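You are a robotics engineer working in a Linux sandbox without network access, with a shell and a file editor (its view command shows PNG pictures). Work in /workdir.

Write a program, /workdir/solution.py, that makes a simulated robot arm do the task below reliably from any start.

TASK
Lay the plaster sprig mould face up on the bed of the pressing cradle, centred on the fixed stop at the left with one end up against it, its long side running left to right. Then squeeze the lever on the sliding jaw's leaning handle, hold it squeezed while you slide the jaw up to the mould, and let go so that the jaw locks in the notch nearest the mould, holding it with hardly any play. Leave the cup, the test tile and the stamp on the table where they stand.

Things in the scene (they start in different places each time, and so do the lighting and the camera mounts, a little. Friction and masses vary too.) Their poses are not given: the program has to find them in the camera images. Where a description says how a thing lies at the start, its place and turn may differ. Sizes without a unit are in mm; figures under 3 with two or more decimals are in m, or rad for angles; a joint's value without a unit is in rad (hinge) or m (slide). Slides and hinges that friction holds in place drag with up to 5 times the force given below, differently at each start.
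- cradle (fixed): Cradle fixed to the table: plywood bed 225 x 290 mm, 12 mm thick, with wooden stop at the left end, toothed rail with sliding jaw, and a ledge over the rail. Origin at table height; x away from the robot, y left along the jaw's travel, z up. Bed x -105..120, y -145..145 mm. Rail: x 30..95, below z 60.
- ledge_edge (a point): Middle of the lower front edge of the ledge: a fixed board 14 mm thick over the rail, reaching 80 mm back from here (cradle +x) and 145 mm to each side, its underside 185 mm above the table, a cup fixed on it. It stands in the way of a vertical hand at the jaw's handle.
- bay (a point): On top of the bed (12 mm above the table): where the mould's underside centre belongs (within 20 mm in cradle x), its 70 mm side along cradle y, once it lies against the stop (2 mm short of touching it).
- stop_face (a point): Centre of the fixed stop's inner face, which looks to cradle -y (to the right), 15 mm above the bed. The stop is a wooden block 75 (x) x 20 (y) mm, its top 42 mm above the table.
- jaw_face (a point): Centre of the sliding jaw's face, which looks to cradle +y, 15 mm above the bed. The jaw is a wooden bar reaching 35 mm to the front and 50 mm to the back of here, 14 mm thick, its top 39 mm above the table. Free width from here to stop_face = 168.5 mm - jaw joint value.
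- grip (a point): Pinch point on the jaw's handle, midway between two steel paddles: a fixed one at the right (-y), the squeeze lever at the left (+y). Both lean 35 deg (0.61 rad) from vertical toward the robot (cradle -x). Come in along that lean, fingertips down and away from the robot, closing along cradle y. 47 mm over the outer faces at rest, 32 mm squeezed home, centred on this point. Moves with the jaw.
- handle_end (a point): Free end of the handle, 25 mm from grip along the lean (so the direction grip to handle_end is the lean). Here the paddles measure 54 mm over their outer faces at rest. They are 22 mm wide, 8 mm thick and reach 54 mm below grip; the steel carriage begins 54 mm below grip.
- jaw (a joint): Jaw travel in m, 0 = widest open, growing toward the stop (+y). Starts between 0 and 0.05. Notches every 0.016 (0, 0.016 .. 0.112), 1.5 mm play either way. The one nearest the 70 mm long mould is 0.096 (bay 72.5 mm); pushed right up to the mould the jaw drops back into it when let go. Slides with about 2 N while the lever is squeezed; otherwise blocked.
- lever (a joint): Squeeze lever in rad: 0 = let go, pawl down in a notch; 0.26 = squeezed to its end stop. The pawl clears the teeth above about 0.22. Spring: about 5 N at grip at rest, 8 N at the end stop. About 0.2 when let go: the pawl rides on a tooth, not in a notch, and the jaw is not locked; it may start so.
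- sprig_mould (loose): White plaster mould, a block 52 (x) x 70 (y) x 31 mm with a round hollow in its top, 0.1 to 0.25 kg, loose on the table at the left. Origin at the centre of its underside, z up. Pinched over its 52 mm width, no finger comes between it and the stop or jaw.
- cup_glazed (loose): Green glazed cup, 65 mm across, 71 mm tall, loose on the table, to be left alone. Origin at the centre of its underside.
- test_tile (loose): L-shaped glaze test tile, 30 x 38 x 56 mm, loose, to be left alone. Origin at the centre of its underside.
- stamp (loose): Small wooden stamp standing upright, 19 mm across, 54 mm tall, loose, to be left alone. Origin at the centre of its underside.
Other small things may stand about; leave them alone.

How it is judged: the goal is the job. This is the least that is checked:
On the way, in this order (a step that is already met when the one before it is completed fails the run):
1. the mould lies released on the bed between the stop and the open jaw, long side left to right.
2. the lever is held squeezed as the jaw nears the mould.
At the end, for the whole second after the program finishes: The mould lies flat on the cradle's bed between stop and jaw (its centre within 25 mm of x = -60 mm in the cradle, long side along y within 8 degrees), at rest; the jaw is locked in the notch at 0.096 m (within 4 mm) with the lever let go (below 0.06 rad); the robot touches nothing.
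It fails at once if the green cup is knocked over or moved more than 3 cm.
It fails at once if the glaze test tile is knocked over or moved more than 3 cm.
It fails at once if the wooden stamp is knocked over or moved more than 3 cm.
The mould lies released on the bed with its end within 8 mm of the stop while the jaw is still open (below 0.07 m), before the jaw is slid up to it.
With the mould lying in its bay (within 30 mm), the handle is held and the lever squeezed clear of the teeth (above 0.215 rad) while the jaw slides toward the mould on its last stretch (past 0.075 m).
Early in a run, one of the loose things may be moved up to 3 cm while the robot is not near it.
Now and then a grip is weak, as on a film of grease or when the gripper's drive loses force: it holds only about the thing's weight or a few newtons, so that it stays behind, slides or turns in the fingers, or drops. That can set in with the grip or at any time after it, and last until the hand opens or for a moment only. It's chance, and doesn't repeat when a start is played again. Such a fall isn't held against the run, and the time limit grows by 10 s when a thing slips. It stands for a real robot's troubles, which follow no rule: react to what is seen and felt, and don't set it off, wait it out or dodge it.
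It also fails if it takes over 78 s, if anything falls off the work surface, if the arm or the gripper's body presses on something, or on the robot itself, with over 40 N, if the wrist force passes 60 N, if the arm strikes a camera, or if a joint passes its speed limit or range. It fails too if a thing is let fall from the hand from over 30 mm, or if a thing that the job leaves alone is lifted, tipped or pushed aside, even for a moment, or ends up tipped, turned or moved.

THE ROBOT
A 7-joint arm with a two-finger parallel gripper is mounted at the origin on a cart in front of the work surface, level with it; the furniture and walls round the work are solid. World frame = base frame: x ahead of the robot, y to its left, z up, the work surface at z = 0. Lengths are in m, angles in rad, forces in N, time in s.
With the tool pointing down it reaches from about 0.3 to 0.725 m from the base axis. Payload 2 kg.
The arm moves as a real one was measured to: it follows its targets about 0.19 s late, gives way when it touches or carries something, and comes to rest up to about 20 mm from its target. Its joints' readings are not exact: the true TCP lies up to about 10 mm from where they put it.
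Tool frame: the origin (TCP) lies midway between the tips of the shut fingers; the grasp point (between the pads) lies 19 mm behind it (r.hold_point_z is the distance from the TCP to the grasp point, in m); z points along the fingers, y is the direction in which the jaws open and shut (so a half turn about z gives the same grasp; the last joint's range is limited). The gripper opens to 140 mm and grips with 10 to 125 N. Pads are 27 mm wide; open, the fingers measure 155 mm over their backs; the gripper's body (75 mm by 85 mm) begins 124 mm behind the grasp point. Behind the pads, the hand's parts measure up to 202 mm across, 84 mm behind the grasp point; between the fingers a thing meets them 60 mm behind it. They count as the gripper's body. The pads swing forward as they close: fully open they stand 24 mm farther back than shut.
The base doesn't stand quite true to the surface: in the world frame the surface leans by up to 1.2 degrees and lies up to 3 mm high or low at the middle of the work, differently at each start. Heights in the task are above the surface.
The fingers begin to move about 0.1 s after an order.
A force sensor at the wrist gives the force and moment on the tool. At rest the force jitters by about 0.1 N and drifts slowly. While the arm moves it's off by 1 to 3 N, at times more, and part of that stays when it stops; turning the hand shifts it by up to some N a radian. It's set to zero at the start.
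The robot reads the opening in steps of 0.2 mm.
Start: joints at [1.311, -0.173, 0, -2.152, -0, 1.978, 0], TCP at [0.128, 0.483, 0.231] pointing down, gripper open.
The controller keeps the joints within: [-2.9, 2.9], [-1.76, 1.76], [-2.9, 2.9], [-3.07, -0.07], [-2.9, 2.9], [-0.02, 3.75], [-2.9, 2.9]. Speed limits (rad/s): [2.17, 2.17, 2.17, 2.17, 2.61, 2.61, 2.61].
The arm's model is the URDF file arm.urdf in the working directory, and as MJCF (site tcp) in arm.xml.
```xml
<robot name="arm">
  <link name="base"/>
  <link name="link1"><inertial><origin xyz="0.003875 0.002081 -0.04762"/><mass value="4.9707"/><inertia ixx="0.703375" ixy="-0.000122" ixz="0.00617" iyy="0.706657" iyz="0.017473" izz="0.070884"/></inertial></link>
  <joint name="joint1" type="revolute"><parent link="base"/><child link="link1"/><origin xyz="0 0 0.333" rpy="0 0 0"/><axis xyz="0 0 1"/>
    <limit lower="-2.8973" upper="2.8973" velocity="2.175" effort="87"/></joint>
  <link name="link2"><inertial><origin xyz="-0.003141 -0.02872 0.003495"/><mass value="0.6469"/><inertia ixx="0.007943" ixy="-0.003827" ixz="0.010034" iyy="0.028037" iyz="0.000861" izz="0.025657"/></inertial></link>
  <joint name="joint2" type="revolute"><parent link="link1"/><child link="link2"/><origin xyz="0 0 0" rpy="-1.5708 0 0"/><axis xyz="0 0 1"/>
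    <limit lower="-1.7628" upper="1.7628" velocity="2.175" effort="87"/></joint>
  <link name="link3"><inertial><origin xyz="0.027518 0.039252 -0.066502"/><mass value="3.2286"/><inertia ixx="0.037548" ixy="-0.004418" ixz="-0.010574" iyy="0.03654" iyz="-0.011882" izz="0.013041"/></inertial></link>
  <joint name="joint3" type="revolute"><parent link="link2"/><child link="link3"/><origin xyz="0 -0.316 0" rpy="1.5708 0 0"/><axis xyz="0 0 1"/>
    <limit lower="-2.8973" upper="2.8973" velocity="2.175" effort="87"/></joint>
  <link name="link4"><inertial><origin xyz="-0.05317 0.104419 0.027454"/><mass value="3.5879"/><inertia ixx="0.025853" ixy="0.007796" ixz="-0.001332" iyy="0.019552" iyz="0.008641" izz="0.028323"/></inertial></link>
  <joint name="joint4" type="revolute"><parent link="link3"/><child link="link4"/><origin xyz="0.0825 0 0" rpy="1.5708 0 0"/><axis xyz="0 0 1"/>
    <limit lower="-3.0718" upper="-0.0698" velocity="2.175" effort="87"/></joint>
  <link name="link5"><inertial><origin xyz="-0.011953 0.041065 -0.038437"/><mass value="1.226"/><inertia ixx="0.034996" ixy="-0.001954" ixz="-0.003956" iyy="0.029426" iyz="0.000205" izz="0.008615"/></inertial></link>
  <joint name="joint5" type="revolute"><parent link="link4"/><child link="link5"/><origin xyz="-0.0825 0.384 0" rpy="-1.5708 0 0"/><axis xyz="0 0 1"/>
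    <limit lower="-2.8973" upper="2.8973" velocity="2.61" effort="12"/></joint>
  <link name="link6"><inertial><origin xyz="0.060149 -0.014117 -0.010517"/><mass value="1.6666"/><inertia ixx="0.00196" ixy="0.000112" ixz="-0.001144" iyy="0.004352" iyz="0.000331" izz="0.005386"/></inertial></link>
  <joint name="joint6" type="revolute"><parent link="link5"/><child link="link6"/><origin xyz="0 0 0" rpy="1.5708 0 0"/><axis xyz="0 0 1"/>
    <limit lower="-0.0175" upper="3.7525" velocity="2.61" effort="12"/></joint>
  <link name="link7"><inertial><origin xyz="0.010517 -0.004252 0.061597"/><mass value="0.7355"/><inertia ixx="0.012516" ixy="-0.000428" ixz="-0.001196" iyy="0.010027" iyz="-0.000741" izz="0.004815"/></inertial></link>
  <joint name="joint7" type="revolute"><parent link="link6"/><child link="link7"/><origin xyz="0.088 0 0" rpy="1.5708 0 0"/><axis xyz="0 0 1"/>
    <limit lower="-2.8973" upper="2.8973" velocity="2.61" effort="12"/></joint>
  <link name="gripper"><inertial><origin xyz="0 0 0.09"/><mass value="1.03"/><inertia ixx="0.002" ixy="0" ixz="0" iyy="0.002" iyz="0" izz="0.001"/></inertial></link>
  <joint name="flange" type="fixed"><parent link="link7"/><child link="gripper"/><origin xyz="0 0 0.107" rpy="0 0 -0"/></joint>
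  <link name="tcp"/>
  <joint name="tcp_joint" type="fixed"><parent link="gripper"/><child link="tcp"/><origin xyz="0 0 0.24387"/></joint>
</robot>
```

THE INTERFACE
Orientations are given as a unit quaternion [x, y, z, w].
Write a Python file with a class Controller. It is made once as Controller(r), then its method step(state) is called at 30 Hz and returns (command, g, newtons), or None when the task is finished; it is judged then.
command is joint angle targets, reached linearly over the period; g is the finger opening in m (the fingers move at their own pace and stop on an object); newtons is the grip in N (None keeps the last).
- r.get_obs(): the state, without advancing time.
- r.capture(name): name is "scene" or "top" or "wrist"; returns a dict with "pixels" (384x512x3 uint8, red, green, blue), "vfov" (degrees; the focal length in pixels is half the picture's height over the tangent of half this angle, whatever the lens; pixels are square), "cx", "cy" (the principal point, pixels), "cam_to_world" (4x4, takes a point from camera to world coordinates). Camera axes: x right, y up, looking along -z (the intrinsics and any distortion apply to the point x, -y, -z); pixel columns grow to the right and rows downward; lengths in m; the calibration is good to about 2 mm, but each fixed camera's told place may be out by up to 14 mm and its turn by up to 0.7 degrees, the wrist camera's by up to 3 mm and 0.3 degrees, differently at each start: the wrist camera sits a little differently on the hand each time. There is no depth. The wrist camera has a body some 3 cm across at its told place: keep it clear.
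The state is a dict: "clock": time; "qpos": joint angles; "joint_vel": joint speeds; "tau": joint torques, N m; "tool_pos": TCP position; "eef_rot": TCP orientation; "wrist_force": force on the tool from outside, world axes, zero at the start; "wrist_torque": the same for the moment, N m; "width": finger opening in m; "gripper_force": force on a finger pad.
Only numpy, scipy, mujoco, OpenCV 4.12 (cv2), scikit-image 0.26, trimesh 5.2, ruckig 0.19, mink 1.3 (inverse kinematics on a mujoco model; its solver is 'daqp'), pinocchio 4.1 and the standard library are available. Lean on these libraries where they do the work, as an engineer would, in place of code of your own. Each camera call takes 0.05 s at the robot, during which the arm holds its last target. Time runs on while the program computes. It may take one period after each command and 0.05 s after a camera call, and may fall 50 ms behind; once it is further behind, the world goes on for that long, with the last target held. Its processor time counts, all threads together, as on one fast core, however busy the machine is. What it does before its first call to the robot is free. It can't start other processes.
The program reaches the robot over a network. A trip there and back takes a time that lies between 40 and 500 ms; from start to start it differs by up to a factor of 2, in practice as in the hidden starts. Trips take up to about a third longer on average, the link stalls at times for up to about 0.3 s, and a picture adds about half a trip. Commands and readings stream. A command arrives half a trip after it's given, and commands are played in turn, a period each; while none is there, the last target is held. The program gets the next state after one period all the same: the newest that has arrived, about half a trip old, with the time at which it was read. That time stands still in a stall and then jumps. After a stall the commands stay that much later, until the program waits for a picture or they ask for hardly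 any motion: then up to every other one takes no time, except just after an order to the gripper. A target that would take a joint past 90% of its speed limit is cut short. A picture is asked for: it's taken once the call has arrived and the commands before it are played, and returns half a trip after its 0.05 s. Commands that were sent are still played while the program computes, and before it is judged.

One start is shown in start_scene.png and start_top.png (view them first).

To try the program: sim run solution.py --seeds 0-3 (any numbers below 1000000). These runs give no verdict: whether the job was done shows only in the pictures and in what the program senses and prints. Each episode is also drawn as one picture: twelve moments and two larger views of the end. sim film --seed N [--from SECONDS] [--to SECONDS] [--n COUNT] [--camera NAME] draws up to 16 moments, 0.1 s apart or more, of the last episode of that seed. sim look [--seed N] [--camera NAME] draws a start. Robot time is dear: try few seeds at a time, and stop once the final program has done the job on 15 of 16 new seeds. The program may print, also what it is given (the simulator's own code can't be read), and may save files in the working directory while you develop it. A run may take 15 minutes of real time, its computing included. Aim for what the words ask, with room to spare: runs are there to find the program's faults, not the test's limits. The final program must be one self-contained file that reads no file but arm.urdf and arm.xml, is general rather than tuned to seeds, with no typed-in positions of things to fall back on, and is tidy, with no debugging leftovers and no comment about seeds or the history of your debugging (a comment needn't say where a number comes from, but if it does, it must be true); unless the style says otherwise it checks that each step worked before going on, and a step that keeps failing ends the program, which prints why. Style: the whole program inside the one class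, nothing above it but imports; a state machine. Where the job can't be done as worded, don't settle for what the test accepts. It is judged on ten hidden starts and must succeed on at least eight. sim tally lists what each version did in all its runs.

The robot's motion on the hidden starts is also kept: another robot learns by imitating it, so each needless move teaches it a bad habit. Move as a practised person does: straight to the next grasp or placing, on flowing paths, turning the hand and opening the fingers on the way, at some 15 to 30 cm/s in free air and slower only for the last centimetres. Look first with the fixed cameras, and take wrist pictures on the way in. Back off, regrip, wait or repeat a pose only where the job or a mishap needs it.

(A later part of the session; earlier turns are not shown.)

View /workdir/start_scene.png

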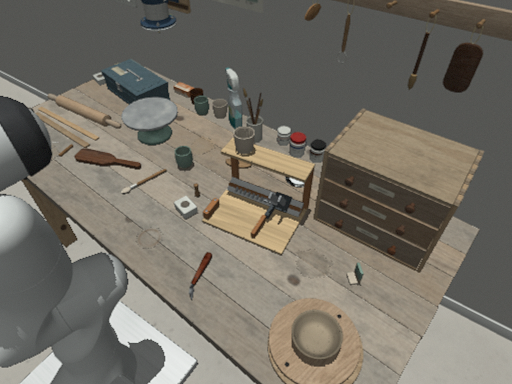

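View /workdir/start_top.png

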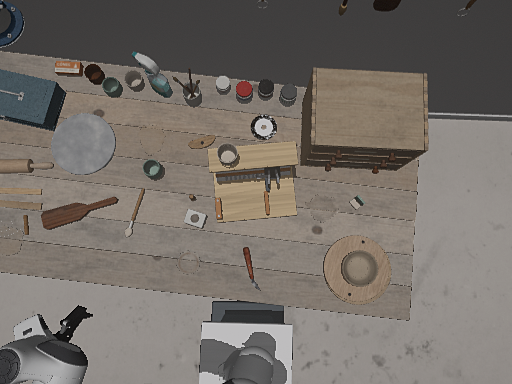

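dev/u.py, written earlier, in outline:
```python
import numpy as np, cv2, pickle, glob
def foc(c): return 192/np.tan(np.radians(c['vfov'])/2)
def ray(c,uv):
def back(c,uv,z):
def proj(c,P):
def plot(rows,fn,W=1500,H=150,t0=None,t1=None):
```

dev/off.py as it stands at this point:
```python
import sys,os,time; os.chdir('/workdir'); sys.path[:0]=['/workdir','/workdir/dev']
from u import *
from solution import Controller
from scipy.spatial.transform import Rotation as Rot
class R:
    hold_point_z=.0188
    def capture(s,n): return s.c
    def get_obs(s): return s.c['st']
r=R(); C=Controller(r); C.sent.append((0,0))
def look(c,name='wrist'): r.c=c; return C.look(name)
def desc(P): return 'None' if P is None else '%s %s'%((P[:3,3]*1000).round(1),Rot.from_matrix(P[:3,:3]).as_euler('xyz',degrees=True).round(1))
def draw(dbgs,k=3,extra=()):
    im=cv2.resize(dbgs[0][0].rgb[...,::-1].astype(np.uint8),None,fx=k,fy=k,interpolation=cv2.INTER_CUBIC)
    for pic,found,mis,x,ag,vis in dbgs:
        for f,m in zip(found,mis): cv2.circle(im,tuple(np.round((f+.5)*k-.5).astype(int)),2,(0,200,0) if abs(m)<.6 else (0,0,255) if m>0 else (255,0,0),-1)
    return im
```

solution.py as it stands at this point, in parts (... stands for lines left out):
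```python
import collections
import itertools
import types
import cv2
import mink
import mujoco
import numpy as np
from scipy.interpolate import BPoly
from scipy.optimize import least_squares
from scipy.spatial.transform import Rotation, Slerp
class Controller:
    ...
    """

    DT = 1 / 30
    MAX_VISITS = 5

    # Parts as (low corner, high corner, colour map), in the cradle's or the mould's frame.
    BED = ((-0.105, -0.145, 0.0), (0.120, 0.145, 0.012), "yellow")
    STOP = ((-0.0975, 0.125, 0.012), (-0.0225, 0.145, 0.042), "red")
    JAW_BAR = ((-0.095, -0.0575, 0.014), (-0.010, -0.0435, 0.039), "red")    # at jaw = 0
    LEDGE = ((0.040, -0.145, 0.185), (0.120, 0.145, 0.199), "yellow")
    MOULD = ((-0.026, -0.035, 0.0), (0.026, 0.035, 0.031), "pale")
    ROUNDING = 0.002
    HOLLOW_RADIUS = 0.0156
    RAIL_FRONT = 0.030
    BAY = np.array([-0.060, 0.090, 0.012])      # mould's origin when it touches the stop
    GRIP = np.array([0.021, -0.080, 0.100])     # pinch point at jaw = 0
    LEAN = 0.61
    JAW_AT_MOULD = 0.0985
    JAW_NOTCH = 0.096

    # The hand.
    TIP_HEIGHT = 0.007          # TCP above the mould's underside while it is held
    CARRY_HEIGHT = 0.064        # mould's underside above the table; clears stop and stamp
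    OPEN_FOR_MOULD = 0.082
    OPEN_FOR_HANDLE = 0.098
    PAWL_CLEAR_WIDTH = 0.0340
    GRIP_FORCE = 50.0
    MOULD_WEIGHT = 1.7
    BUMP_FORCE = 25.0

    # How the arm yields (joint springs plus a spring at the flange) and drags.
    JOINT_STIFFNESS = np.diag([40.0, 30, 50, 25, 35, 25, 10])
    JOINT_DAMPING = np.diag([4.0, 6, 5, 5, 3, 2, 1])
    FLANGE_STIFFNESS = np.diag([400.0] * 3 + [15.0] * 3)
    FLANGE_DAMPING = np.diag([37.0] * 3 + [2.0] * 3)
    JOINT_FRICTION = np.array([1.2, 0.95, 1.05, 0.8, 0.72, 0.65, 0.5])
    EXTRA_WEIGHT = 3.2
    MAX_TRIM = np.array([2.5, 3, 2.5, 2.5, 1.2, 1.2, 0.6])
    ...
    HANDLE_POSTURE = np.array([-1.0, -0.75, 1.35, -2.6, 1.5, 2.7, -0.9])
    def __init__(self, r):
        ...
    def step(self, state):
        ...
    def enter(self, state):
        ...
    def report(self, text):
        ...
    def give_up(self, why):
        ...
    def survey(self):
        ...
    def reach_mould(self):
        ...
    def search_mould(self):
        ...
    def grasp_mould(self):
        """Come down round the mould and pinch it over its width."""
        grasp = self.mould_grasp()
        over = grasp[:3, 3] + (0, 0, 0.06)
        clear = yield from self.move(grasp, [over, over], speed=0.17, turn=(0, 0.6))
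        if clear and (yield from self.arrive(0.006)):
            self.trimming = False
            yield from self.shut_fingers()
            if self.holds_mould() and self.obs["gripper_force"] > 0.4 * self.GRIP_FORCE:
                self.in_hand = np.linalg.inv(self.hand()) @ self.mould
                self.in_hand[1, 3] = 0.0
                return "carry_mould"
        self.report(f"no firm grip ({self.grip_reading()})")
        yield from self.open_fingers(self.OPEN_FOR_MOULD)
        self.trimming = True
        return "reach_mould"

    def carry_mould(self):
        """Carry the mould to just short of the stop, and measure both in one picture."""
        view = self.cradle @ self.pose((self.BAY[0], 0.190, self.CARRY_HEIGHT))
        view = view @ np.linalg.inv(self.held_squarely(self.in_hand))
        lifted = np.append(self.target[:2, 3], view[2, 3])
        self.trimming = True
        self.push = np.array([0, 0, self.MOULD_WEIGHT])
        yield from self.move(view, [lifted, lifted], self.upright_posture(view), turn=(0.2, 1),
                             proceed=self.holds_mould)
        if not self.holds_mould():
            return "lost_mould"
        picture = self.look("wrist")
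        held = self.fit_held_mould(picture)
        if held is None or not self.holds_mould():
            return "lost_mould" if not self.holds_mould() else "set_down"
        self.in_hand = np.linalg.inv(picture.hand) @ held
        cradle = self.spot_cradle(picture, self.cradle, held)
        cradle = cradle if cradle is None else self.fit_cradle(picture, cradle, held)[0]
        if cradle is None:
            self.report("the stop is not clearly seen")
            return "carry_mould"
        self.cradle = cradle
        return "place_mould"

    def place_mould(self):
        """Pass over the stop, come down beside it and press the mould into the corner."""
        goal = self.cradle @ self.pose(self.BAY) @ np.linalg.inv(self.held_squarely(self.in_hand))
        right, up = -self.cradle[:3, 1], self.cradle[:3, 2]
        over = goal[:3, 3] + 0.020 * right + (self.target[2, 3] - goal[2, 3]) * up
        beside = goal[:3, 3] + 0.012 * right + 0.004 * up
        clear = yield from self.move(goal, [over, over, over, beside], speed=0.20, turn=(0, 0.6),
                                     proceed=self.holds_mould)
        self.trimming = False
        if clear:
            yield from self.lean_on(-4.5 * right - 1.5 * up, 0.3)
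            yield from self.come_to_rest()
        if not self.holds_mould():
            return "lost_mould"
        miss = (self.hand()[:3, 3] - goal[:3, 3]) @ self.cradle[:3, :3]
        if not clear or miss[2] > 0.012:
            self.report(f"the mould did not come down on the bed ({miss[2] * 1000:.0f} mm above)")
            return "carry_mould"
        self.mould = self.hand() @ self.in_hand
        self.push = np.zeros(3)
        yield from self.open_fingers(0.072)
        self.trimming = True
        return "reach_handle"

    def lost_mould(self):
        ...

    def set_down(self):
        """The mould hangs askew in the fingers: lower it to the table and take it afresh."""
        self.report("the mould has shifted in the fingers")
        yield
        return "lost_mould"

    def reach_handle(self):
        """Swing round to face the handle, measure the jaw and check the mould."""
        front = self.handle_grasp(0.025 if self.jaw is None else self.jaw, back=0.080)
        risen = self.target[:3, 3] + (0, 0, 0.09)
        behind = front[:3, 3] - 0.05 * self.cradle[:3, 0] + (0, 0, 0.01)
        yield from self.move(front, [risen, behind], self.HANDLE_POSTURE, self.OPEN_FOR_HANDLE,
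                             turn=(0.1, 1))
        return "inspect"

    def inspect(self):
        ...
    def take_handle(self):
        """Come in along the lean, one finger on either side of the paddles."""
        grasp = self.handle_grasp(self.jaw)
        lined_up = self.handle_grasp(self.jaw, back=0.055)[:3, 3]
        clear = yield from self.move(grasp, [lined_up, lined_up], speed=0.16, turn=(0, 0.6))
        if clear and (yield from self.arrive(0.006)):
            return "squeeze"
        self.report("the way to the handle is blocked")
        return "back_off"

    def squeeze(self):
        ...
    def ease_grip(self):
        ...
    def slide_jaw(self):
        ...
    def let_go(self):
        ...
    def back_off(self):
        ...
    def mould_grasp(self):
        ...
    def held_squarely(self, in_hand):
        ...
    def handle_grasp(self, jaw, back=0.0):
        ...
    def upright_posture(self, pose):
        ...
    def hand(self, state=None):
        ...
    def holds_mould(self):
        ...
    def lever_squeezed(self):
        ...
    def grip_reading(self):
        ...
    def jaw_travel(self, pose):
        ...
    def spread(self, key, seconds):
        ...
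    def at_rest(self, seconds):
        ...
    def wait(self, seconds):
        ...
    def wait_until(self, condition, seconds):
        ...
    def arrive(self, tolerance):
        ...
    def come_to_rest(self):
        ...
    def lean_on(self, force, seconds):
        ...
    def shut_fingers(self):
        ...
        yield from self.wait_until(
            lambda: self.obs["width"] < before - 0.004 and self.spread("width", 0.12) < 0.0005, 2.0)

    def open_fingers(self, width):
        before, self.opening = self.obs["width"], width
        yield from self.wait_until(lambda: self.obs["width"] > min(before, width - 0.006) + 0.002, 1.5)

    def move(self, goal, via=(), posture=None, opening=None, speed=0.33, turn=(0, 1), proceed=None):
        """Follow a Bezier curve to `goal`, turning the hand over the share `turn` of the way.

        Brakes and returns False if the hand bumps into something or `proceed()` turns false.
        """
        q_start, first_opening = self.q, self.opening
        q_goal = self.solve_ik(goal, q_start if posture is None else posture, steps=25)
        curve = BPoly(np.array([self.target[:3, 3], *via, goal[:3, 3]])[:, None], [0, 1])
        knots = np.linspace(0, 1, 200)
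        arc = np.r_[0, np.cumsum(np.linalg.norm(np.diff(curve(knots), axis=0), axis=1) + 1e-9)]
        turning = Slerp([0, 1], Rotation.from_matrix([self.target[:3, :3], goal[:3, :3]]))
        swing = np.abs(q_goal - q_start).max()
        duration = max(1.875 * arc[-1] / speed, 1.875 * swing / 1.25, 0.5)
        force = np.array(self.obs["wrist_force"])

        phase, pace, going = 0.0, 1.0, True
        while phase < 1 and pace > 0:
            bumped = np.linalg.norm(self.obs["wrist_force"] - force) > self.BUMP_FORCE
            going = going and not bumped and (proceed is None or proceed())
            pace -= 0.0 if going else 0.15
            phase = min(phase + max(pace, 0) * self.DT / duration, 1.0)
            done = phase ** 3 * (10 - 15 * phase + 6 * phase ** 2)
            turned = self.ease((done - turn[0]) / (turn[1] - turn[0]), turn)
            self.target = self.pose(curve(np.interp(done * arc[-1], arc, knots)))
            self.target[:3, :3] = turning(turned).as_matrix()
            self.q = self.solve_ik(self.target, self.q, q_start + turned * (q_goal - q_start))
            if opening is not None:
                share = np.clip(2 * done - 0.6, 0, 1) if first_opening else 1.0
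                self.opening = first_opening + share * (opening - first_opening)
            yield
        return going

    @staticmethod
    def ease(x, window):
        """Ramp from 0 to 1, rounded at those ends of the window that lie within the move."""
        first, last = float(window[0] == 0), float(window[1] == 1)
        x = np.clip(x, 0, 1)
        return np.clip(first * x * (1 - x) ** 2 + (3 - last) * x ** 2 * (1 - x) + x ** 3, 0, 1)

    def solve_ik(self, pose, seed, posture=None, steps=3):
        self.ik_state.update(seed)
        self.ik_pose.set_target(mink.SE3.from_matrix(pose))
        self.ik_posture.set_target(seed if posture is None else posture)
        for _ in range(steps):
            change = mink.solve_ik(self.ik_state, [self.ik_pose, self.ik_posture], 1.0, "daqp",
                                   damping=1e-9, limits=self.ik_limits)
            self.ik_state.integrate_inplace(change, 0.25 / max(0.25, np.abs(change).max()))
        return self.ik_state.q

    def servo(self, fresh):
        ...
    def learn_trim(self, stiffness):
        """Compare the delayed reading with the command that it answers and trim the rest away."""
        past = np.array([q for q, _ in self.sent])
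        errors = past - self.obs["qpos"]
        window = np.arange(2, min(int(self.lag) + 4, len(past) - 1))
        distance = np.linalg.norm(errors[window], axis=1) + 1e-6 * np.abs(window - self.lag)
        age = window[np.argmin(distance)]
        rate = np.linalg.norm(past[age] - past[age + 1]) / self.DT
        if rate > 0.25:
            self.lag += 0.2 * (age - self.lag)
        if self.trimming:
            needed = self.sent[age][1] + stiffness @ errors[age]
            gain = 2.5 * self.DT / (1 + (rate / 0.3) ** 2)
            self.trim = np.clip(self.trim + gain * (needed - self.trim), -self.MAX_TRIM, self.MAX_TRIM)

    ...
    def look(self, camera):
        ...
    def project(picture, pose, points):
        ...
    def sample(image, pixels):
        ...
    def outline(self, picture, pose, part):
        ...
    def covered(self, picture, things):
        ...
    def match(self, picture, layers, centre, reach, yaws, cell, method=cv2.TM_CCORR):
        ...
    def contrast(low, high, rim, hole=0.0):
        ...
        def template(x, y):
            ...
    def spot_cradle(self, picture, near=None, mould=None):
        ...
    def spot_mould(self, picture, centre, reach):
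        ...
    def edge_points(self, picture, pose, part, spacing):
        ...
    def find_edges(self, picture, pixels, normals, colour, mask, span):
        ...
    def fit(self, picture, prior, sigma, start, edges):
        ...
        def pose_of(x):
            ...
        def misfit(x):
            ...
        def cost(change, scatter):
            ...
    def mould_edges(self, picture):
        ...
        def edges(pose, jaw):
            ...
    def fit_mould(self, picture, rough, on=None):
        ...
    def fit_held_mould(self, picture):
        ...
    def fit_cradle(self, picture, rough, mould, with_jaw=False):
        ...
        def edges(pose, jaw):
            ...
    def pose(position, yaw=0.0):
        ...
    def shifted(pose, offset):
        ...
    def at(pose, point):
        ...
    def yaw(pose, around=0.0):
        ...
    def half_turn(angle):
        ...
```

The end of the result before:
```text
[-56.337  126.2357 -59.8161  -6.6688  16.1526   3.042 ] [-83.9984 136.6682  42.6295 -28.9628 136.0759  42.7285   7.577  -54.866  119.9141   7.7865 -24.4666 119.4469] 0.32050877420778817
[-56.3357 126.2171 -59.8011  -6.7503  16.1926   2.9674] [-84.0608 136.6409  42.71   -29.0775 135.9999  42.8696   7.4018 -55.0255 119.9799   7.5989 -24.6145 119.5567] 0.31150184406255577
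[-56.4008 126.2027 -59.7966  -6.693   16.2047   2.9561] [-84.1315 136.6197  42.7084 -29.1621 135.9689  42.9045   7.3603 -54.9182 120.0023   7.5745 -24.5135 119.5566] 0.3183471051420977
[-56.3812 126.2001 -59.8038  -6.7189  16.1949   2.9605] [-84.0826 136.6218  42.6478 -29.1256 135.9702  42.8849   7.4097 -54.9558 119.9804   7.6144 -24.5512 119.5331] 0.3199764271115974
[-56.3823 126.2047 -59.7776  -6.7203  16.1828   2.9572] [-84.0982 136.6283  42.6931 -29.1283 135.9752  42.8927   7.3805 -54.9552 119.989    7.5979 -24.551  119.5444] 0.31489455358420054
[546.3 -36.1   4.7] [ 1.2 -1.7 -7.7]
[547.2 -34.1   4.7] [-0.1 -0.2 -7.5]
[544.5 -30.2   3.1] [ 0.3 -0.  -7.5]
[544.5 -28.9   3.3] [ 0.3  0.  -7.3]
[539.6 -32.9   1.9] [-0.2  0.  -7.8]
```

```bash
cd /workdir; python - <<'E'
s=open('solution.py').read()
s=s.replace('((-0.0975, 0.125, 0.012), (-0.0225, 0.145, 0.042), "red")','((-0.0945, 0.126, 0.012), (-0.0195, 0.146, 0.042), "red")')
s=s.replace('((-0.095, -0.0575, 0.014), (-0.010, -0.0435, 0.039), "red")','((-0.095, -0.0565, 0.0155), (-0.010, -0.0425, 0.039), "red")')
s=s.replace('ROUNDING = 0.002','ROUNDING = 0.003').replace('[-0.060, 0.090, 0.012]','[-0.0575, 0.091, 0.012]').replace('[0.021, -0.080, 0.100]','[0.0215, -0.0788, 0.0995]')
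open('solution.py','w').write(s)
E
cat > dev/lsim.py <<'E'
import sys,os,time,types; os.chdir('/workdir'); sys.path[:0]=['/workdir','/workdir/dev']
from u import *
import mujoco
from solution import Controller
from scipy.spatial.transform import Rotation as Rot
class R:
    hold_point_z=.0188
    def __init__(s,fs,lag):
        s.m=mujoco.MjModel.from_xml_path('arm.xml'); s.m.opt.timestep=1/1200; s.m.opt.gravity[:]=0; s.m.dof_frictionloss[:]=np.array([1.4,1.05,1.15,.9,.78,.72,.55])*fs
        s.m.dof_solimp[:,:2]=.999; s.m.dof_solref[:,0]=.004
        s.d=mujoco.MjData(s.m); s.d.qpos[:]=[1.311,-.168,0,-2.152,0,1.978,0]; mujoco.mj_forward(s.m,s.d); s.c=s.d.qpos.copy(); s.w=.14; s.lag=lag; s.wc=.14; s.block=.052; s.H=[s.now()]*lag; s.load=0
    def now(s): return dict(clock=s.d.time,qpos=s.d.qpos.copy(),joint_vel=s.d.qvel.copy(),tool_pos=s.d.site_xpos[0].copy(),eef_rot=Rot.from_matrix(s.d.site_xmat[0].reshape(3,3)).as_quat(),wrist_force=np.zeros(3),width=s.w,gripper_force=50.)
    def get_obs(s): return s.H[-s.lag]
    def adv(s,c,w):
        J=np.zeros((6,7)); c0=s.c
        for k in range(40):
            mujoco.mj_jacBody(s.m,s.d,J[:3],J[3:],8); C=Controller
            s.d.qfrc_applied[:]=(C.JOINT_STIFFNESS+J.T@C.FLANGE_STIFFNESS@J)@(c0+(c-c0)*(k+1)/40-s.d.qpos)-(C.JOINT_DAMPING+J.T@C.FLANGE_DAMPING@J)@s.d.qvel*1.1-(3+s.load)*J[2]
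            mujoco.mj_step(s.m,s.d)
        s.c=c; s.wc=w; s.w=max(s.block,s.w+np.clip(w-s.w,-.005,.005)); s.H.append(s.now())
class T(Controller):
    def report(s,t):
        if s.verbose: super().report(t)
    def look(s,cam):
        for i in range(s.r.lag+2): s.r.adv(s.r.c,s.r.wc); s.rec()
        s.obs=s.r.get_obs(); s.sent.extendleft([s.sent[0]]*36); s.errs.append(np.linalg.norm(s.obs['tool_pos']-s.target[:3,3])); return types.SimpleNamespace(hand=s.hand())
    def rec(s): s.L.append((s.r.now(),s.q.copy(),s.target[:3,3].copy(),s.r.c,s.state))
    def spot_cradle(s,*a): return s.tc
    def spot_mould(s,*a): return s.tc@s.pose(s.BAY) if s.visits['place_mould'] else s.tm
    def fit_mould(s,p,r,on=None): return r
    def fit_held_mould(s,p): return p.hand@s.in_hand
    def fit_cradle(s,*a,**k): return s.tc,(.096 if s.visits['let_go'] else s.tj)
    def enter(s,st):
        if st=='reach_handle': s.r.block=.032
        s.r.load=1.2 if st in('carry_mould','place_mould') else 0
        if st in('carry_mould','squeeze'): s.errs.append(np.linalg.norm(s.obs['tool_pos']-s.target[:3,3]))
        super().enter(st)
def run(c,m,j,fs=1,lag=10,verbose=False):
    r=R(fs,lag); C=T(r); C.verbose=verbose; C.L=[]; C.errs=[]; C.tc=C.pose((c[0],c[1],0),c[2]); C.tm=C.pose((m[0],m[1],0),m[2]); C.tj=j; tt=0;n=0
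    while r.d.time<60:
        t=time.process_time(); o=C.step(r.get_obs()); n+=1
        if o is None: break
        r.adv(o[0],o[1]); C.rec()
    q=np.array([l[0]['qpos'] for l in C.L]); v=np.array([l[0]['joint_vel'] for l in C.L]); cm=np.array([l[3] for l in C.L]); e=np.array([l[0]['tool_pos']-l[2] for l in C.L])
    print(c,C.state,'T%.1f'%r.d.time,'vmax',np.abs(v).max(0).round(1),'cmdv',(np.abs(np.diff(cm,axis=0)).max(0)*30).round(1),'q4min %.2f q6max %.2f'%(q[:,3].min(),q[:,5].max()),(np.array(C.errs)*1000).round(1),'emax %.0f'%(np.abs(e).max()*1000))
    return C
if __name__=='__main__':
    C=run((.55,-.03,-.14),(.415,.373,.7),.03,verbose=True)
    t=np.array([l[0]['clock'] for l in C.L]); A=lambda f:np.array([f(l) for l in C.L])
    plot([('j%d'%(j+1),[(t,A(lambda l:l[0]['qpos'][j])),(t,A(lambda l:l[3][j]))]) for j in range(7)]+[('err',[(t,A(lambda l:l[0]['tool_pos'][k]-l[2][k])) for k in range(3)]),('speed',[(t[1:],np.linalg.norm(np.diff(A(lambda l:l[0]['tool_pos']),axis=0),axis=1)*30)])],'m1.png')
    for c,m,j,fs,lag in [((.49,0,0),(.4,.35,0),0,.8,6),((.49,.07,-.17),(.4,.35,-.9),.05,1.2,14),((.66,.07,-.17),(.6,.35,-.9),0,1,12),((.66,-.07,.17),(.4,.2,.9),0,.8,16),((.5,-.07,.17),(.58,.2,.9),0,1.2,8),((.58,.09,-.17),(.4,.45,.9),0,1,8)]: run(c,m,j,fs,lag)
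E
cd dev; python lsim.py
```

View /workdir/m1.png

```text
 11.9 s  inspect: mould -0.0 mm off centre, 0.0 mm from the stop, +0.0 deg askew; jaw at 30.0 mm
 17.5 s  slide_jaw: the jaw sticks -62 mm short of the mould
 19.2 s  inspect: mould -0.0 mm off centre, 0.0 mm from the stop, +0.0 deg askew; jaw at 96.0 mm
 19.2 s  inspect: mould clamped
(0.55, -0.03, -0.14) done T19.5 vmax [1.8 1.  1.6 0.7 2.3 0.5 1.3] cmdv [1.9 1.9 1.7 0.8 2.5 1.1 1.5] q4min -2.74 q6max 2.70 [ 0.8  1.9  0.1  1.7  6.2  5.1 11.2] emax 72
(0.49, 0, 0) done T17.9 vmax [1.5 0.9 1.2 0.5 2.  0.6 0.9] cmdv [1.5 1.9 1.2 1.  2.2 1.2 1.1] q4min -2.90 q6max 2.66 [1.1 1.  1.2 1.  7.7 3.9 8.6] emax 73
(0.49, 0.07, -0.17) done T20.2 vmax [1.7 1.3 1.5 0.8 2.3 0.5 1.9] cmdv [1.8 1.8 1.8 1.1 2.5 1.  2.1] q4min -2.93 q6max 2.62 [ 0.5  2.3  0.7  1.1  4.1  5.6 12.5] emax 69
(0.66, 0.07, -0.17) done T21.7 vmax [ 7.1  4.   7.6  1.3 10.5  2.4  6.6] cmdv [21.1 24.9 24.2  4.7 36.6 10.4 23.8] q4min -2.41 q6max 2.80 [0.8 1.3 0.2 0.4 5.8 4.8 9.3] emax 72
(0.66, -0.07, 0.17) done T25.4 vmax [5.8 2.1 6.1 0.8 5.1 1.1 3.7] cmdv [53.5 23.9 53.   4.6 34.9 11.9 22.2] q4min -2.57 q6max 3.18 [ 1.1  1.5  0.8  1.  32.2  5.9  6.7] emax 265
(0.5, -0.07, 0.17) done T19.9 vmax [1.7 1.2 1.2 1.2 1.9 1.  1.5] cmdv [1.7 2.  1.2 2.  2.  1.4 1.9] q4min -2.82 q6max 2.90 [ 0.5  2.8  1.6  1.4  4.   4.5 12.6] emax 63
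(0.58, 0.09, -0.17) done T19.4 vmax [2.6 1.5 2.5 0.9 2.9 0.9 1.6] cmdv [2.8 2.  3.1 1.1 3.6 0.9 2.1] q4min -2.66 q6max 2.70 [ 0.8  1.7  0.1  1.1  6.5  4.7 10.1] emax 71
```

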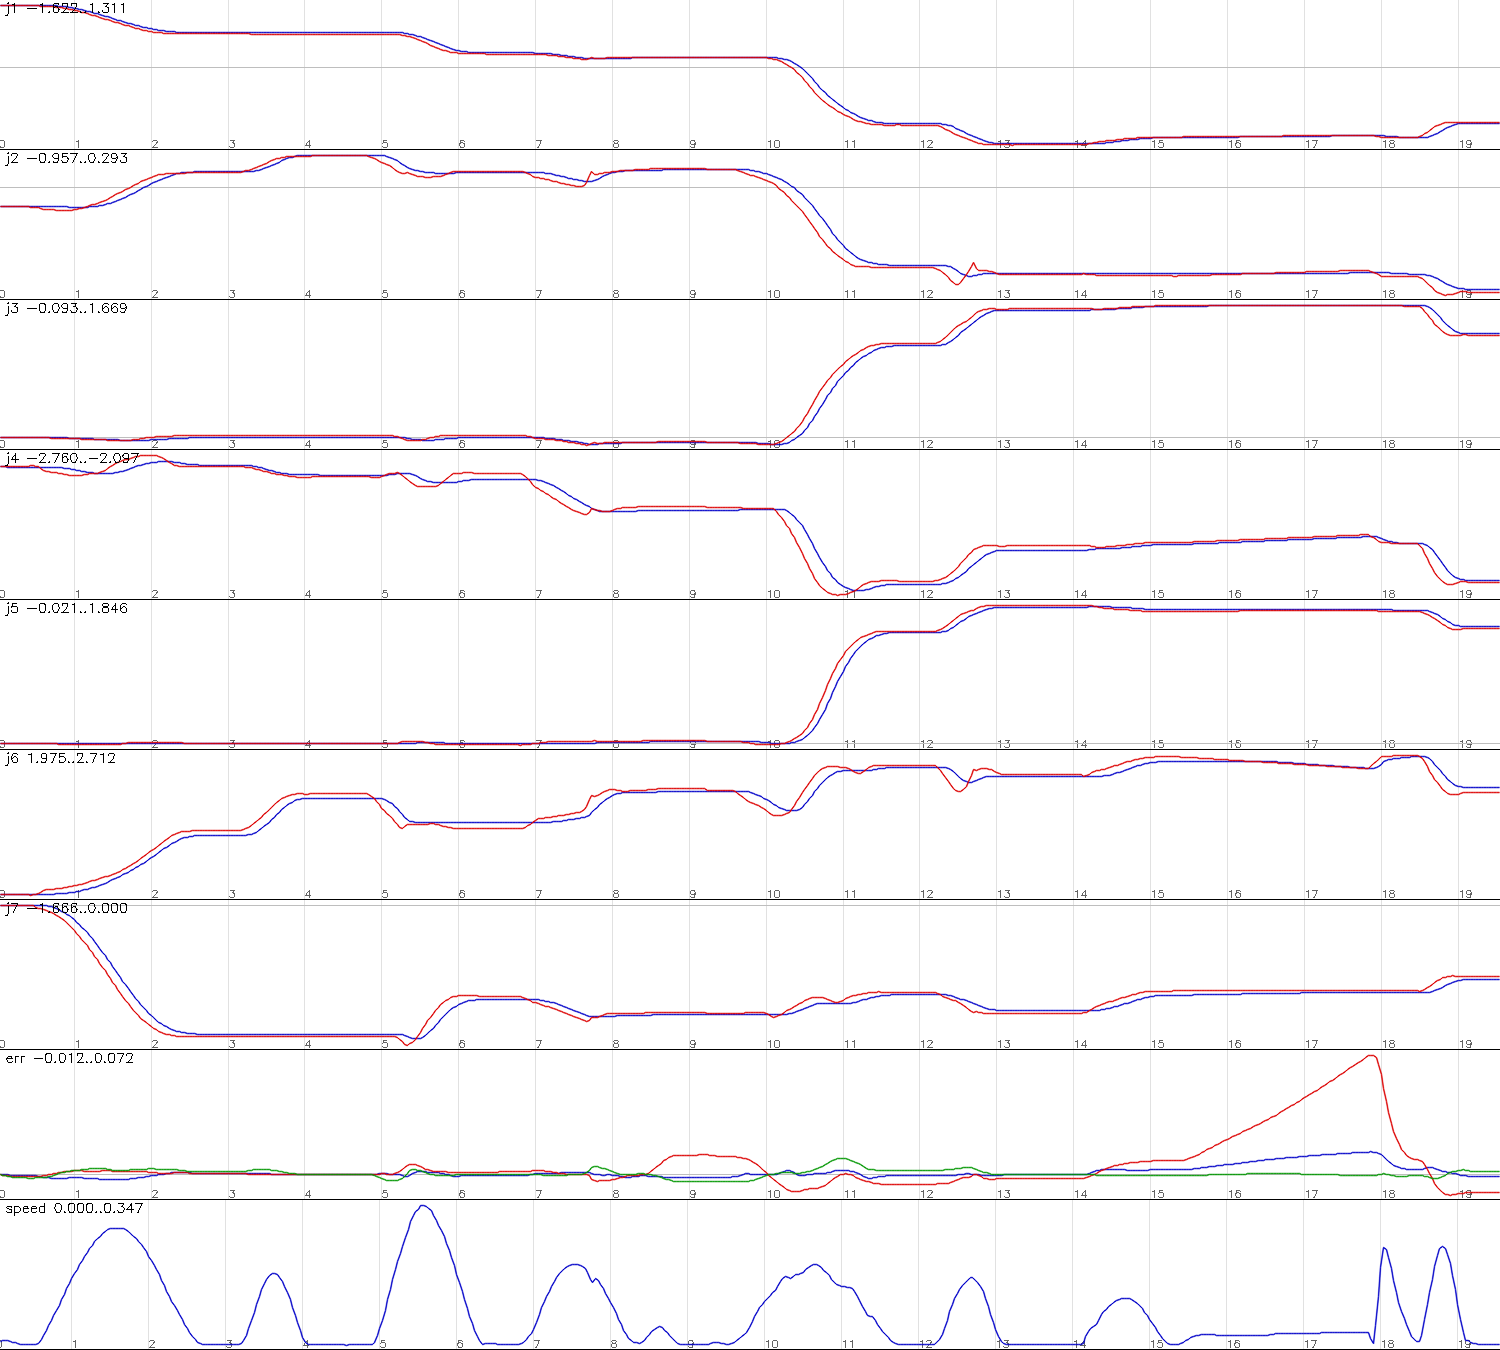

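```bash
cd /workdir; python - <<'E'
s=open('solution.py').read()
a=s.index('        knots = np.linspace(0, 1, 200)'); b=s.index('        force = np.array(self.obs["wrist_force"])')
s=s[:a]+'''        turning = Slerp([0, 1], Rotation.from_matrix([self.target[:3, :3], goal[:3, :3]]))

        def progress(phase):
            done = phase ** 3 * (10 - 15 * phase + 6 * phase ** 2)
            return done, self.ease((done - turn[0]) / (turn[1] - turn[0]), turn)

        phases = np.linspace(0, 1, 50)
        done, turned = progress(phases)
        fastest = np.linalg.norm(np.gradient(curve(done), phases, axis=0), axis=1).max()
        swing = np.gradient(turned, phases).max() * np.abs(q_goal - q_start).max()
        duration = max(fastest / speed, swing / self.JOINT_SPEED, 0.5)
'''+s[b:]
a=s.index('            done = phase ** 3 * (10 - 15 * phase + 6 * phase ** 2)\n            turned'); b=s.index('            self.target[:3, :3] = turning')
s=s[:a]+'''            done, turned = progress(phase)
            self.target = self.pose(curve(done))
'''+s[b:]
s=s.replace("    BUMP_FORCE = 25.0\n","    BUMP_FORCE = 25.0\n    JOINT_SPEED = 1.4\n")
s=s.replace("        self.ik_posture.set_target(seed if posture is None else posture)\n","        self.ik_posture.set_target(seed if posture is None else posture)\n        self.ik_posture.set_cost(0.003 if posture is None else 0.04)\n")
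s=s.replace('''            self.trim = np.clip(self.trim + gain * (needed - self.trim), -self.MAX_TRIM, self.MAX_TRIM)''','''            fading = 2.0 * self.DT * min(rate, 1.0)
            self.trim = np.clip(self.trim + gain * (needed - self.trim) - fading * self.trim,
                                -self.MAX_TRIM, self.MAX_TRIM)''')
open('solution.py','w').write(s)
s=open('dev/lsim.py').read()
s=s.replace("            mujoco.mj_step(s.m,s.d)\n","""            if s.wall is not None:
                Jt=np.zeros((3,7)); mujoco.mj_jacSite(s.m,s.d,Jt,None,0)
                for p,n in s.wall:
                    pen=(s.d.site_xpos[0]-p)@n
                    if pen>0: s.d.qfrc_applied[:]-=Jt.T@n*max(0,pen*8000+60*(Jt@s.d.qvel)@n)
            mujoco.mj_step(s.m,s.d)
""").replace("s.load=0\n","s.load=0; s.wall=None\n")
s=s.replace("        super().enter(st)","""        s.r.wall=None
        if st=='place_mould': p=s.at(s.tc,s.BAY+(0,0,.007)); s.r.wall=[(p,np.array([0,0,-1.]))]; s.pw=p
        if st in('slide_jaw','let_go'): s.r.wall=[(s.handle_grasp(.0985)[:3,3],s.tc[:3,1])]
        super().enter(st)
    def lean_on(s,f,t):
        if s.state=='place_mould': s.r.wall.append((s.pw,s.tc[:3,1]))
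        yield from super().lean_on(f,t)""")
open('dev/lsim.py','w').write(s)
E
cd dev; python lsim.py
```

View /workdir/m1.png

```text
 13.1 s  inspect: mould -0.0 mm off centre, 0.0 mm from the stop, +0.0 deg askew; jaw at 30.0 mm
 19.1 s  inspect: mould -0.0 mm off centre, 0.0 mm from the stop, +0.0 deg askew; jaw at 96.0 mm
 19.1 s  inspect: mould clamped
(0.55, -0.03, -0.14) done T19.4 vmax [1.5 0.7 1.2 0.5 1.7 0.5 1.3] cmdv [1.5 1.3 1.3 0.7 1.8 0.9 1.4] q4min -2.72 q6max 2.69 [0.8 0.9 0.6 1.4 0.6 4.5 0.9] emax 10
(0.49, 0, 0) done T17.8 vmax [1.2 0.8 1.  0.5 1.6 0.6 0.8] cmdv [1.2 1.1 1.1 0.8 1.6 0.9 1. ] q4min -2.89 q6max 2.66 [1.1 0.5 1.8 2.3 0.8 2.4 1.2] emax 10
(0.49, 0.07, -0.17) done T20.4 vmax [1.3 1.  1.2 0.7 1.7 0.5 1.4] cmdv [1.4 1.2 1.2 0.7 1.8 0.9 1.4] q4min -2.92 q6max 2.62 [0.5 2.3 0.2 2.8 0.9 5.1 2. ] emax 11
(0.66, 0.07, -0.17) done T22.2 vmax [2.9 2.  3.  0.7 3.5 0.8 1.4] cmdv [3.4 3.6 3.7 1.2 4.8 1.8 1.8] q4min -2.41 q6max 2.74 [0.8 1.2 0.9 1.2 0.9 4.9 0.6] emax 21
(0.66, -0.07, 0.17) done T23.6 vmax [4.7 4.  4.5 1.7 6.2 4.3 3.1] cmdv [16.3 35.  13.8  8.7 16.9 16.6  6.8] q4min -2.57 q6max 2.65 [1.1 0.5 1.5 2.  9.2 5.4 2.2] emax 31
(0.5, -0.07, 0.17) done T20.6 vmax [1.4 1.3 1.  1.1 1.5 1.  1.2] cmdv [1.4 1.9 1.  1.2 1.5 1.4 1.4] q4min -2.83 q6max 2.88 [0.5 2.1 1.4 1.5 1.9 4.8 3.5] emax 9
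(0.58, 0.09, -0.17) done T18.8 vmax [1.8 1.  1.7 0.8 2.  0.6 1.4] cmdv [1.9 1.1 1.9 0.8 2.1 0.8 1.5] q4min -2.65 q6max 2.70 [0.8 0.8 0.9 0.9 0.4 4.3 0.4] emax 11
```

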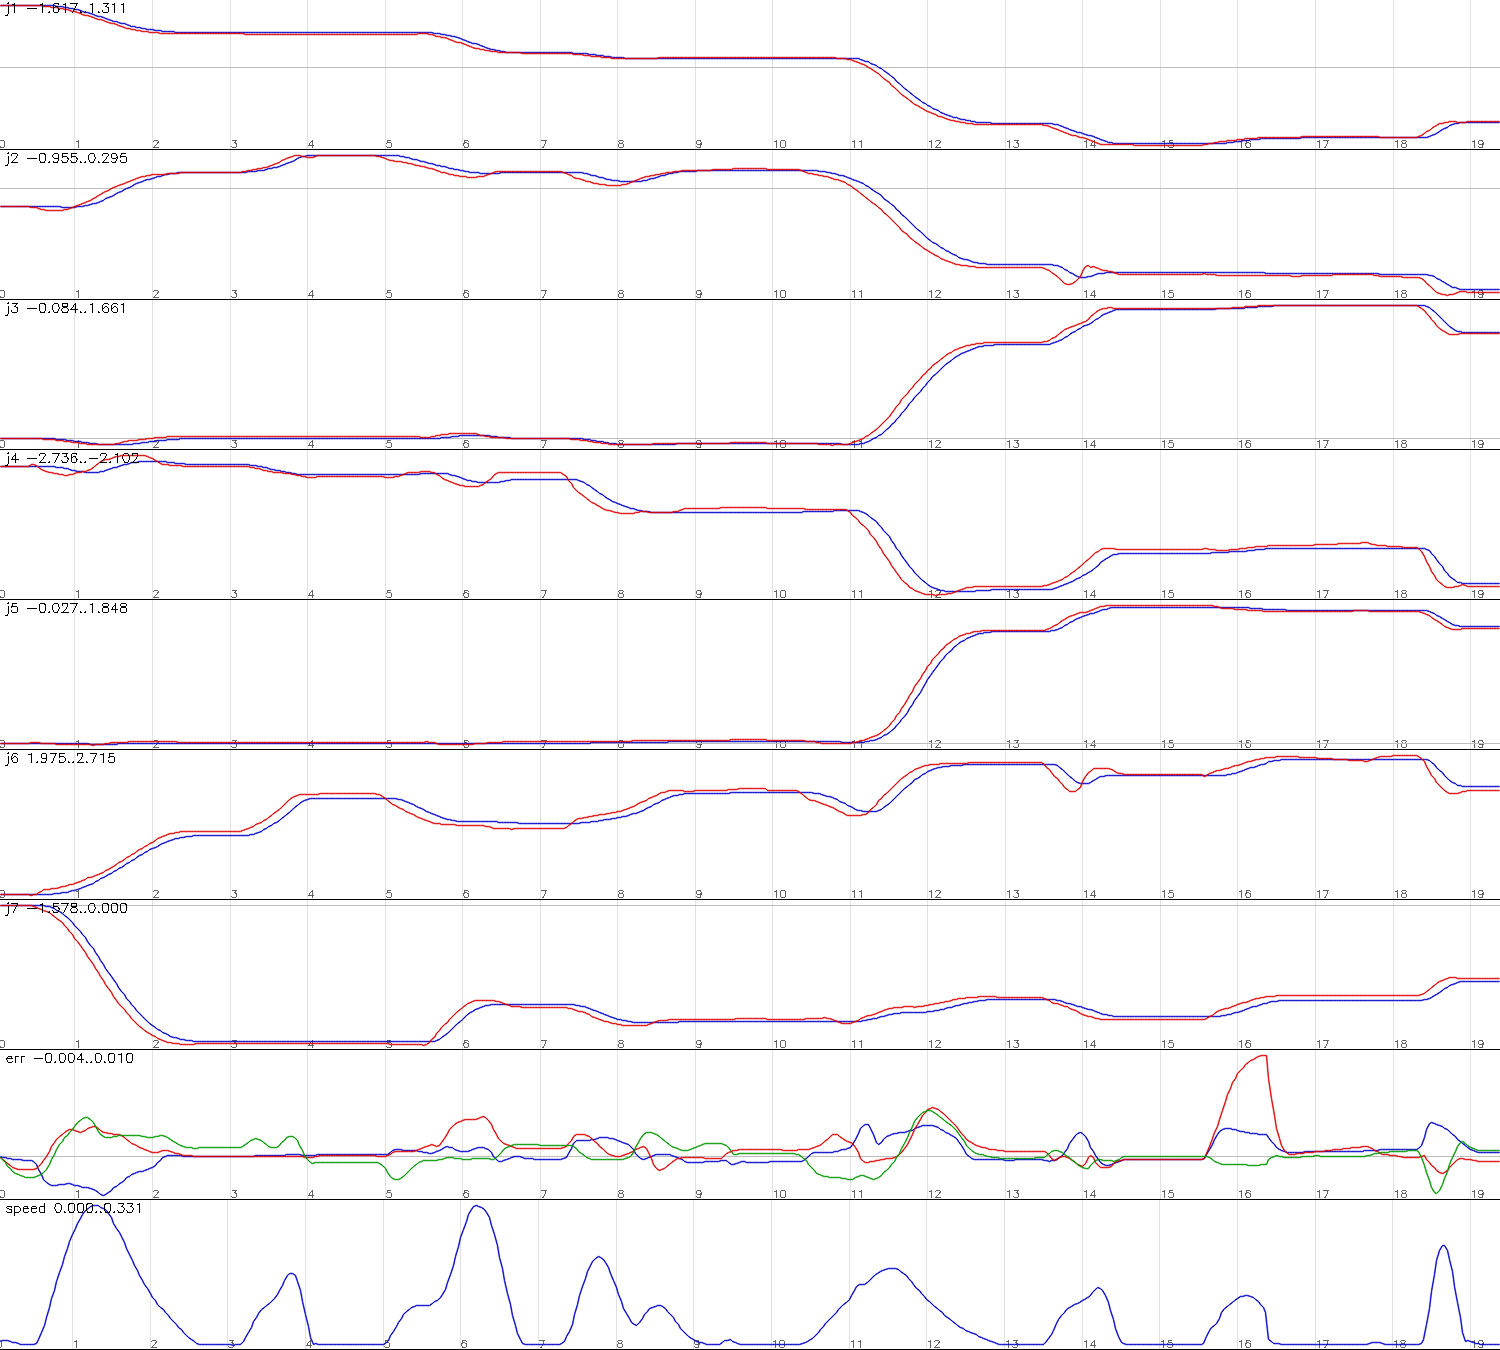

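```bash
cd /workdir; python - <<'E'
s=open('solution.py').read()
s=s.replace("speed=0.33, turn=(0, 1), proceed=None):","speed=0.33, turn=(0, 1), proceed=None,\n             tilt_cost=0.3):")
s=s.replace("self.q = self.solve_ik(self.target, self.q, q_start + turned * (q_goal - q_start))","self.q = self.solve_ik(self.target, self.q, q_start + turned * (q_goal - q_start), tilt_cost)")
s=s.replace("def solve_ik(self, pose, seed, posture=None, steps=3):","def solve_ik(self, pose, seed, posture=None, tilt_cost=0.3, steps=3):")
s=s.replace("        self.ik_posture.set_target(seed if","        self.ik_pose.set_orientation_cost(tilt_cost)\n        self.ik_posture.set_target(seed if")
s=s.replace("turn=(0.1, 1))\n        return \"inspect\"","turn=(0.1, 1), tilt_cost=0.04)\n        return \"inspect\"")
s=s.replace('''        over = grasp[:3, 3] + (0, 0, 0.06)
        clear = yield from self.move(grasp, [over, over], speed=0.17, turn=(0, 0.6))''','''        via = [grasp[:3, 3] + (0, 0, height) for height in (0.06, 0.02)]
        clear = yield from self.move(grasp, via, speed=0.16, turn=(0, 0.7))''')
s=s.replace('''        lined_up = self.handle_grasp(self.jaw, back=0.055)[:3, 3]
        clear = yield from self.move(grasp, [lined_up, lined_up], speed=0.16, turn=(0, 0.6))''','''        via = [self.handle_grasp(self.jaw, back)[:3, 3] for back in (0.055, 0.02)]
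        clear = yield from self.move(grasp, via, speed=0.15)''')
open('solution.py','w').write(s)
E
cat > dev/l2.py <<'E'
from lsim import *
def boxd(P,lo,hi): return np.linalg.norm(np.maximum(np.maximum(np.array(lo)-P,P-np.array(hi)),0),axis=-1).min()
for x in (.48,.57,.67):
  for y,a in ((-.07,.17),(-.07,-.17),(.09,.17),(.09,-.17)):
    C=run((x,y,a),(.45,.33,0),.05)
    L=[l for l in C.L if l[4] in('reach_handle','place_mould')]; I=np.linalg.inv(C.tc); dl=dh=dm=1; path=[]
    for l in L:
        H=I@C.hand(l[0]); w=l[0]['width'] if l[4]=='place_mould' else .085
        pts=np.array([(sx*hx,sy*hy,-z) for sx in(-1,1) for sy in(-1,0,1) for hx,hy,z in((.014,w/2+.008,0),(.02,w/2+.02,.05),(.02,.101-.35*(.14-w),.103),(.04,.065,.143),(.045,.045,.2),(.045,.045,.25))])
        P=pts@H[:3,:3].T+H[:3,3]; dl=min(dl,boxd(P,(.04,-.145,.185),(.12,.145,.28))); dh=min(dh,boxd(P,(-.002,-.1,0),(.06,.012,.128)))
        if l[4]=='reach_handle': path.append(np.r_[H[:3,3]*1000,np.degrees(np.arccos(-H[2,2]))])
    print('     ledge %.0f handle %.0f'%(dl*1000,dh*1000),*[p.round(0).astype(int) for p in path[::len(path)//8]])
E
cd dev; python l2.py | grep -v inspect
```

```text
(0.48, -0.07, 0.17) done T19.3 vmax [1.3 1.1 1.  0.7 1.5 0.8 0.8] cmdv [1.3 1.7 1.1 0.8 1.5 1.2 1. ] q4min -2.89 q6max 2.68 [0.8 1.3 0.4 1.2 0.7 4.5 1.8] emax 9
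     ledge 19 handle 1 [-58  91  19   0] [-57  92  23   0] [-57  87  47   1] [-57  62  84   4] [-53  17 123  13] [-41 -26 147  24] [-26 -49 153  31] [-15 -54 151  34] [-13 -54 150  35]
(0.48, -0.07, -0.17) done T19.2 vmax [1.2 0.8 1.1 0.5 1.5 0.6 0.8] cmdv [1.2 1.1 1.1 0.8 1.6 0.9 1. ] q4min -2.91 q6max 2.65 [0.8 1.3 0.4 1.4 0.2 4.3 0.9] emax 10
     ledge 16 handle 1 [-59  92  19   0] [-57  92  23   0] [-56  88  45   1] [-55  66  80   3] [-53  25 118  12] [-43 -16 145  23] [-29 -43 153  31] [-18 -53 150  34] [-14 -54 150  35]
(0.48, 0.09, 0.17) done T18.2 vmax [1.2 0.9 1.1 1.1 1.5 0.6 0.8] cmdv [1.2 1.5 1.1 1.8 1.6 1.  1.2] q4min -2.89 q6max 2.59 [0.8 1.3 0.4 2.4 0.3 6.  0.8] emax 10
     ledge 16 handle 1 [-58  92  19   0] [-57  92  22   0] [-56  89  43   1] [-56  68  77   3] [-54  29 115  11] [-45 -12 143  21] [-31 -42 153  30] [-19 -52 152  34] [-14 -54 150  35]
(0.48, 0.09, -0.17) done T17.7 vmax [1.3 1.1 1.4 0.7 1.6 0.8 0.8] cmdv [1.4 2.1 1.5 0.9 1.6 1.5 1.6] q4min -2.94 q6max 2.60 [0.8 1.3 0.4 3.  0.3 5.8 0.2] emax 11
     ledge 14 handle 1 [-58  92  19   0] [-57  92  22   0] [-57  90  43   1] [-55  69  78   3] [-53  30 116  10] [-46  -8 147  20] [-33 -36 154  29] [-20 -52 151  34] [-14 -54 150  35]
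(0.57, -0.07, 0.17) done T19.3 vmax [1.4 1.5 1.1 0.4 1.3 1.3 0.8] cmdv [1.4 2.3 1.2 0.7 1.3 1.7 1.1] q4min -2.63 q6max 3.17 [0.8 1.3 0.4 1.3 0.5 5.7 2.6] emax 11
     ledge 19 handle 2 [-57  91  19   0] [-57  92  23   0] [-56  87  46   1] [-57  63  82   4] [-54  21 120  13] [-43 -23 146  24] [-27 -47 153  31] [-17 -53 150  34] [-14 -53 150  35]
(0.57, -0.07, -0.17) done T19.2 vmax [1.5 0.6 1.3 0.5 1.5 0.5 0.8] cmdv [1.5 0.7 1.4 0.7 1.6 0.7 0.8] q4min -2.65 q6max 2.70 [0.8 1.3 0.4 0.9 0.6 4.5 1.2] emax 10
     ledge 16 handle 1 [-58  91  19   0] [-57  92  23   0] [-56  88  47   1] [-55  62  84   4] [-52  18 122  14] [-40 -23 149  25] [-26 -46 155  32] [-17 -53 151  34] [-14 -53 149  35]
(0.57, 0.09, 0.17) done T18.0 vmax [1.5 0.6 1.3 0.5 1.5 0.7 1.4] cmdv [1.5 1.6 1.4 0.7 1.5 1.3 2.1] q4min -2.62 q6max 2.64 [0.8 1.3 0.4 3.  0.2 4.3 1.2] emax 11
     ledge 17 handle 0 [-58  91  19   0] [-57  92  22   0] [-56  89  45   1] [-55  67  79   3] [-53  25 117  13] [-43 -17 146  24] [-29 -43 156  31] [-18 -53 152  34] [-14 -54 150  35]
(0.57, 0.09, -0.17) done T18.2 vmax [1.6 1.  1.6 0.8 1.6 0.6 0.8] cmdv [1.6 1.  1.7 1.1 1.6 0.8 0.8] q4min -2.67 q6max 2.68 [0.8 1.3 0.4 0.6 0.7 4.4 0.1] emax 10
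     ledge 14 handle 0 [-58  91  19   0] [-57  92  23   0] [-57  88  48   1] [-56  61  86   4] [-50  15 125  14] [-40 -21 155  25] [-25 -43 158  31] [-16 -53 151  34] [-14 -54 149  35]
(0.67, -0.07, 0.17) done T21.0 vmax [5.3 4.1 4.7 2.1 3.5 4.6 1.1] cmdv [23.9 39.4 21.6 15.7 15.6 36.8 14.4] q4min -2.36 q6max 2.76 [0.8 1.3 0.4 1.  7.2 5.8 1.3] emax 47
     ledge 20 handle 3 [-57  91  19   0] [-57  91  23   0] [-57  87  46   1] [-57  64  82   4] [-55  22 119  18] [-46 -22 148  33] [ -3 -24 198  41] [-13 -53 148  33] [-13 -61 150  35]
(0.67, -0.07, -0.17) done T20.5 vmax [3.6 3.9 3.6 1.3 2.  2.4 1. ] cmdv [ 9.8 30.8 11.2  4.2  7.4 11.5  5.5] q4min -2.40 q6max 2.77 [0.8 1.3 0.4 1.1 4.5 6.  1.2] emax 26
     ledge 17 handle 0 [-58  91  19   0] [-57  92  24   0] [-57  88  47   1] [-57  61  85   5] [-52  15 123  19] [-42 -27 152  32] [-10 -46 167  33] [-12 -57 153  35] [-10 -56 152  35]
(0.67, 0.09, 0.17) done T19.7 vmax [4.2 4.2 4.2 1.6 2.3 3.1 1.1] cmdv [14.4 37.8 15.8  5.7  9.6 15.5  7.8] q4min -2.39 q6max 2.77 [0.8 1.3 0.4 0.7 6.  5.9 1.7] emax 32
     ledge 18 handle 1 [-58  91  19   0] [-57  91  23   0] [-57  88  46   1] [-57  64  81   4] [-54  22 119  17] [-45 -22 148  31] [ -7 -50 182  35] [-13 -55 150  34] [-10 -60 152  35]
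(0.67, 0.09, -0.17) done T19.7 vmax [3.3 3.9 3.5 1.2 2.5 2.2 1.1] cmdv [ 8.2 27.4  9.4  6.2  6.5 11.4  6.3] q4min -2.41 q6max 2.78 [0.8 1.3 0.4 1.1 5.3 5.4 1.8] emax 24
     ledge 13 handle 0 [-58  91  19   0] [-57  92  23   0] [-57  89  46   0] [-57  64  81   4] [-52  21 119  16] [-43 -21 150  29] [-12 -35 171  32] [-13 -51 152  34] [ -9 -51 154  35]
```

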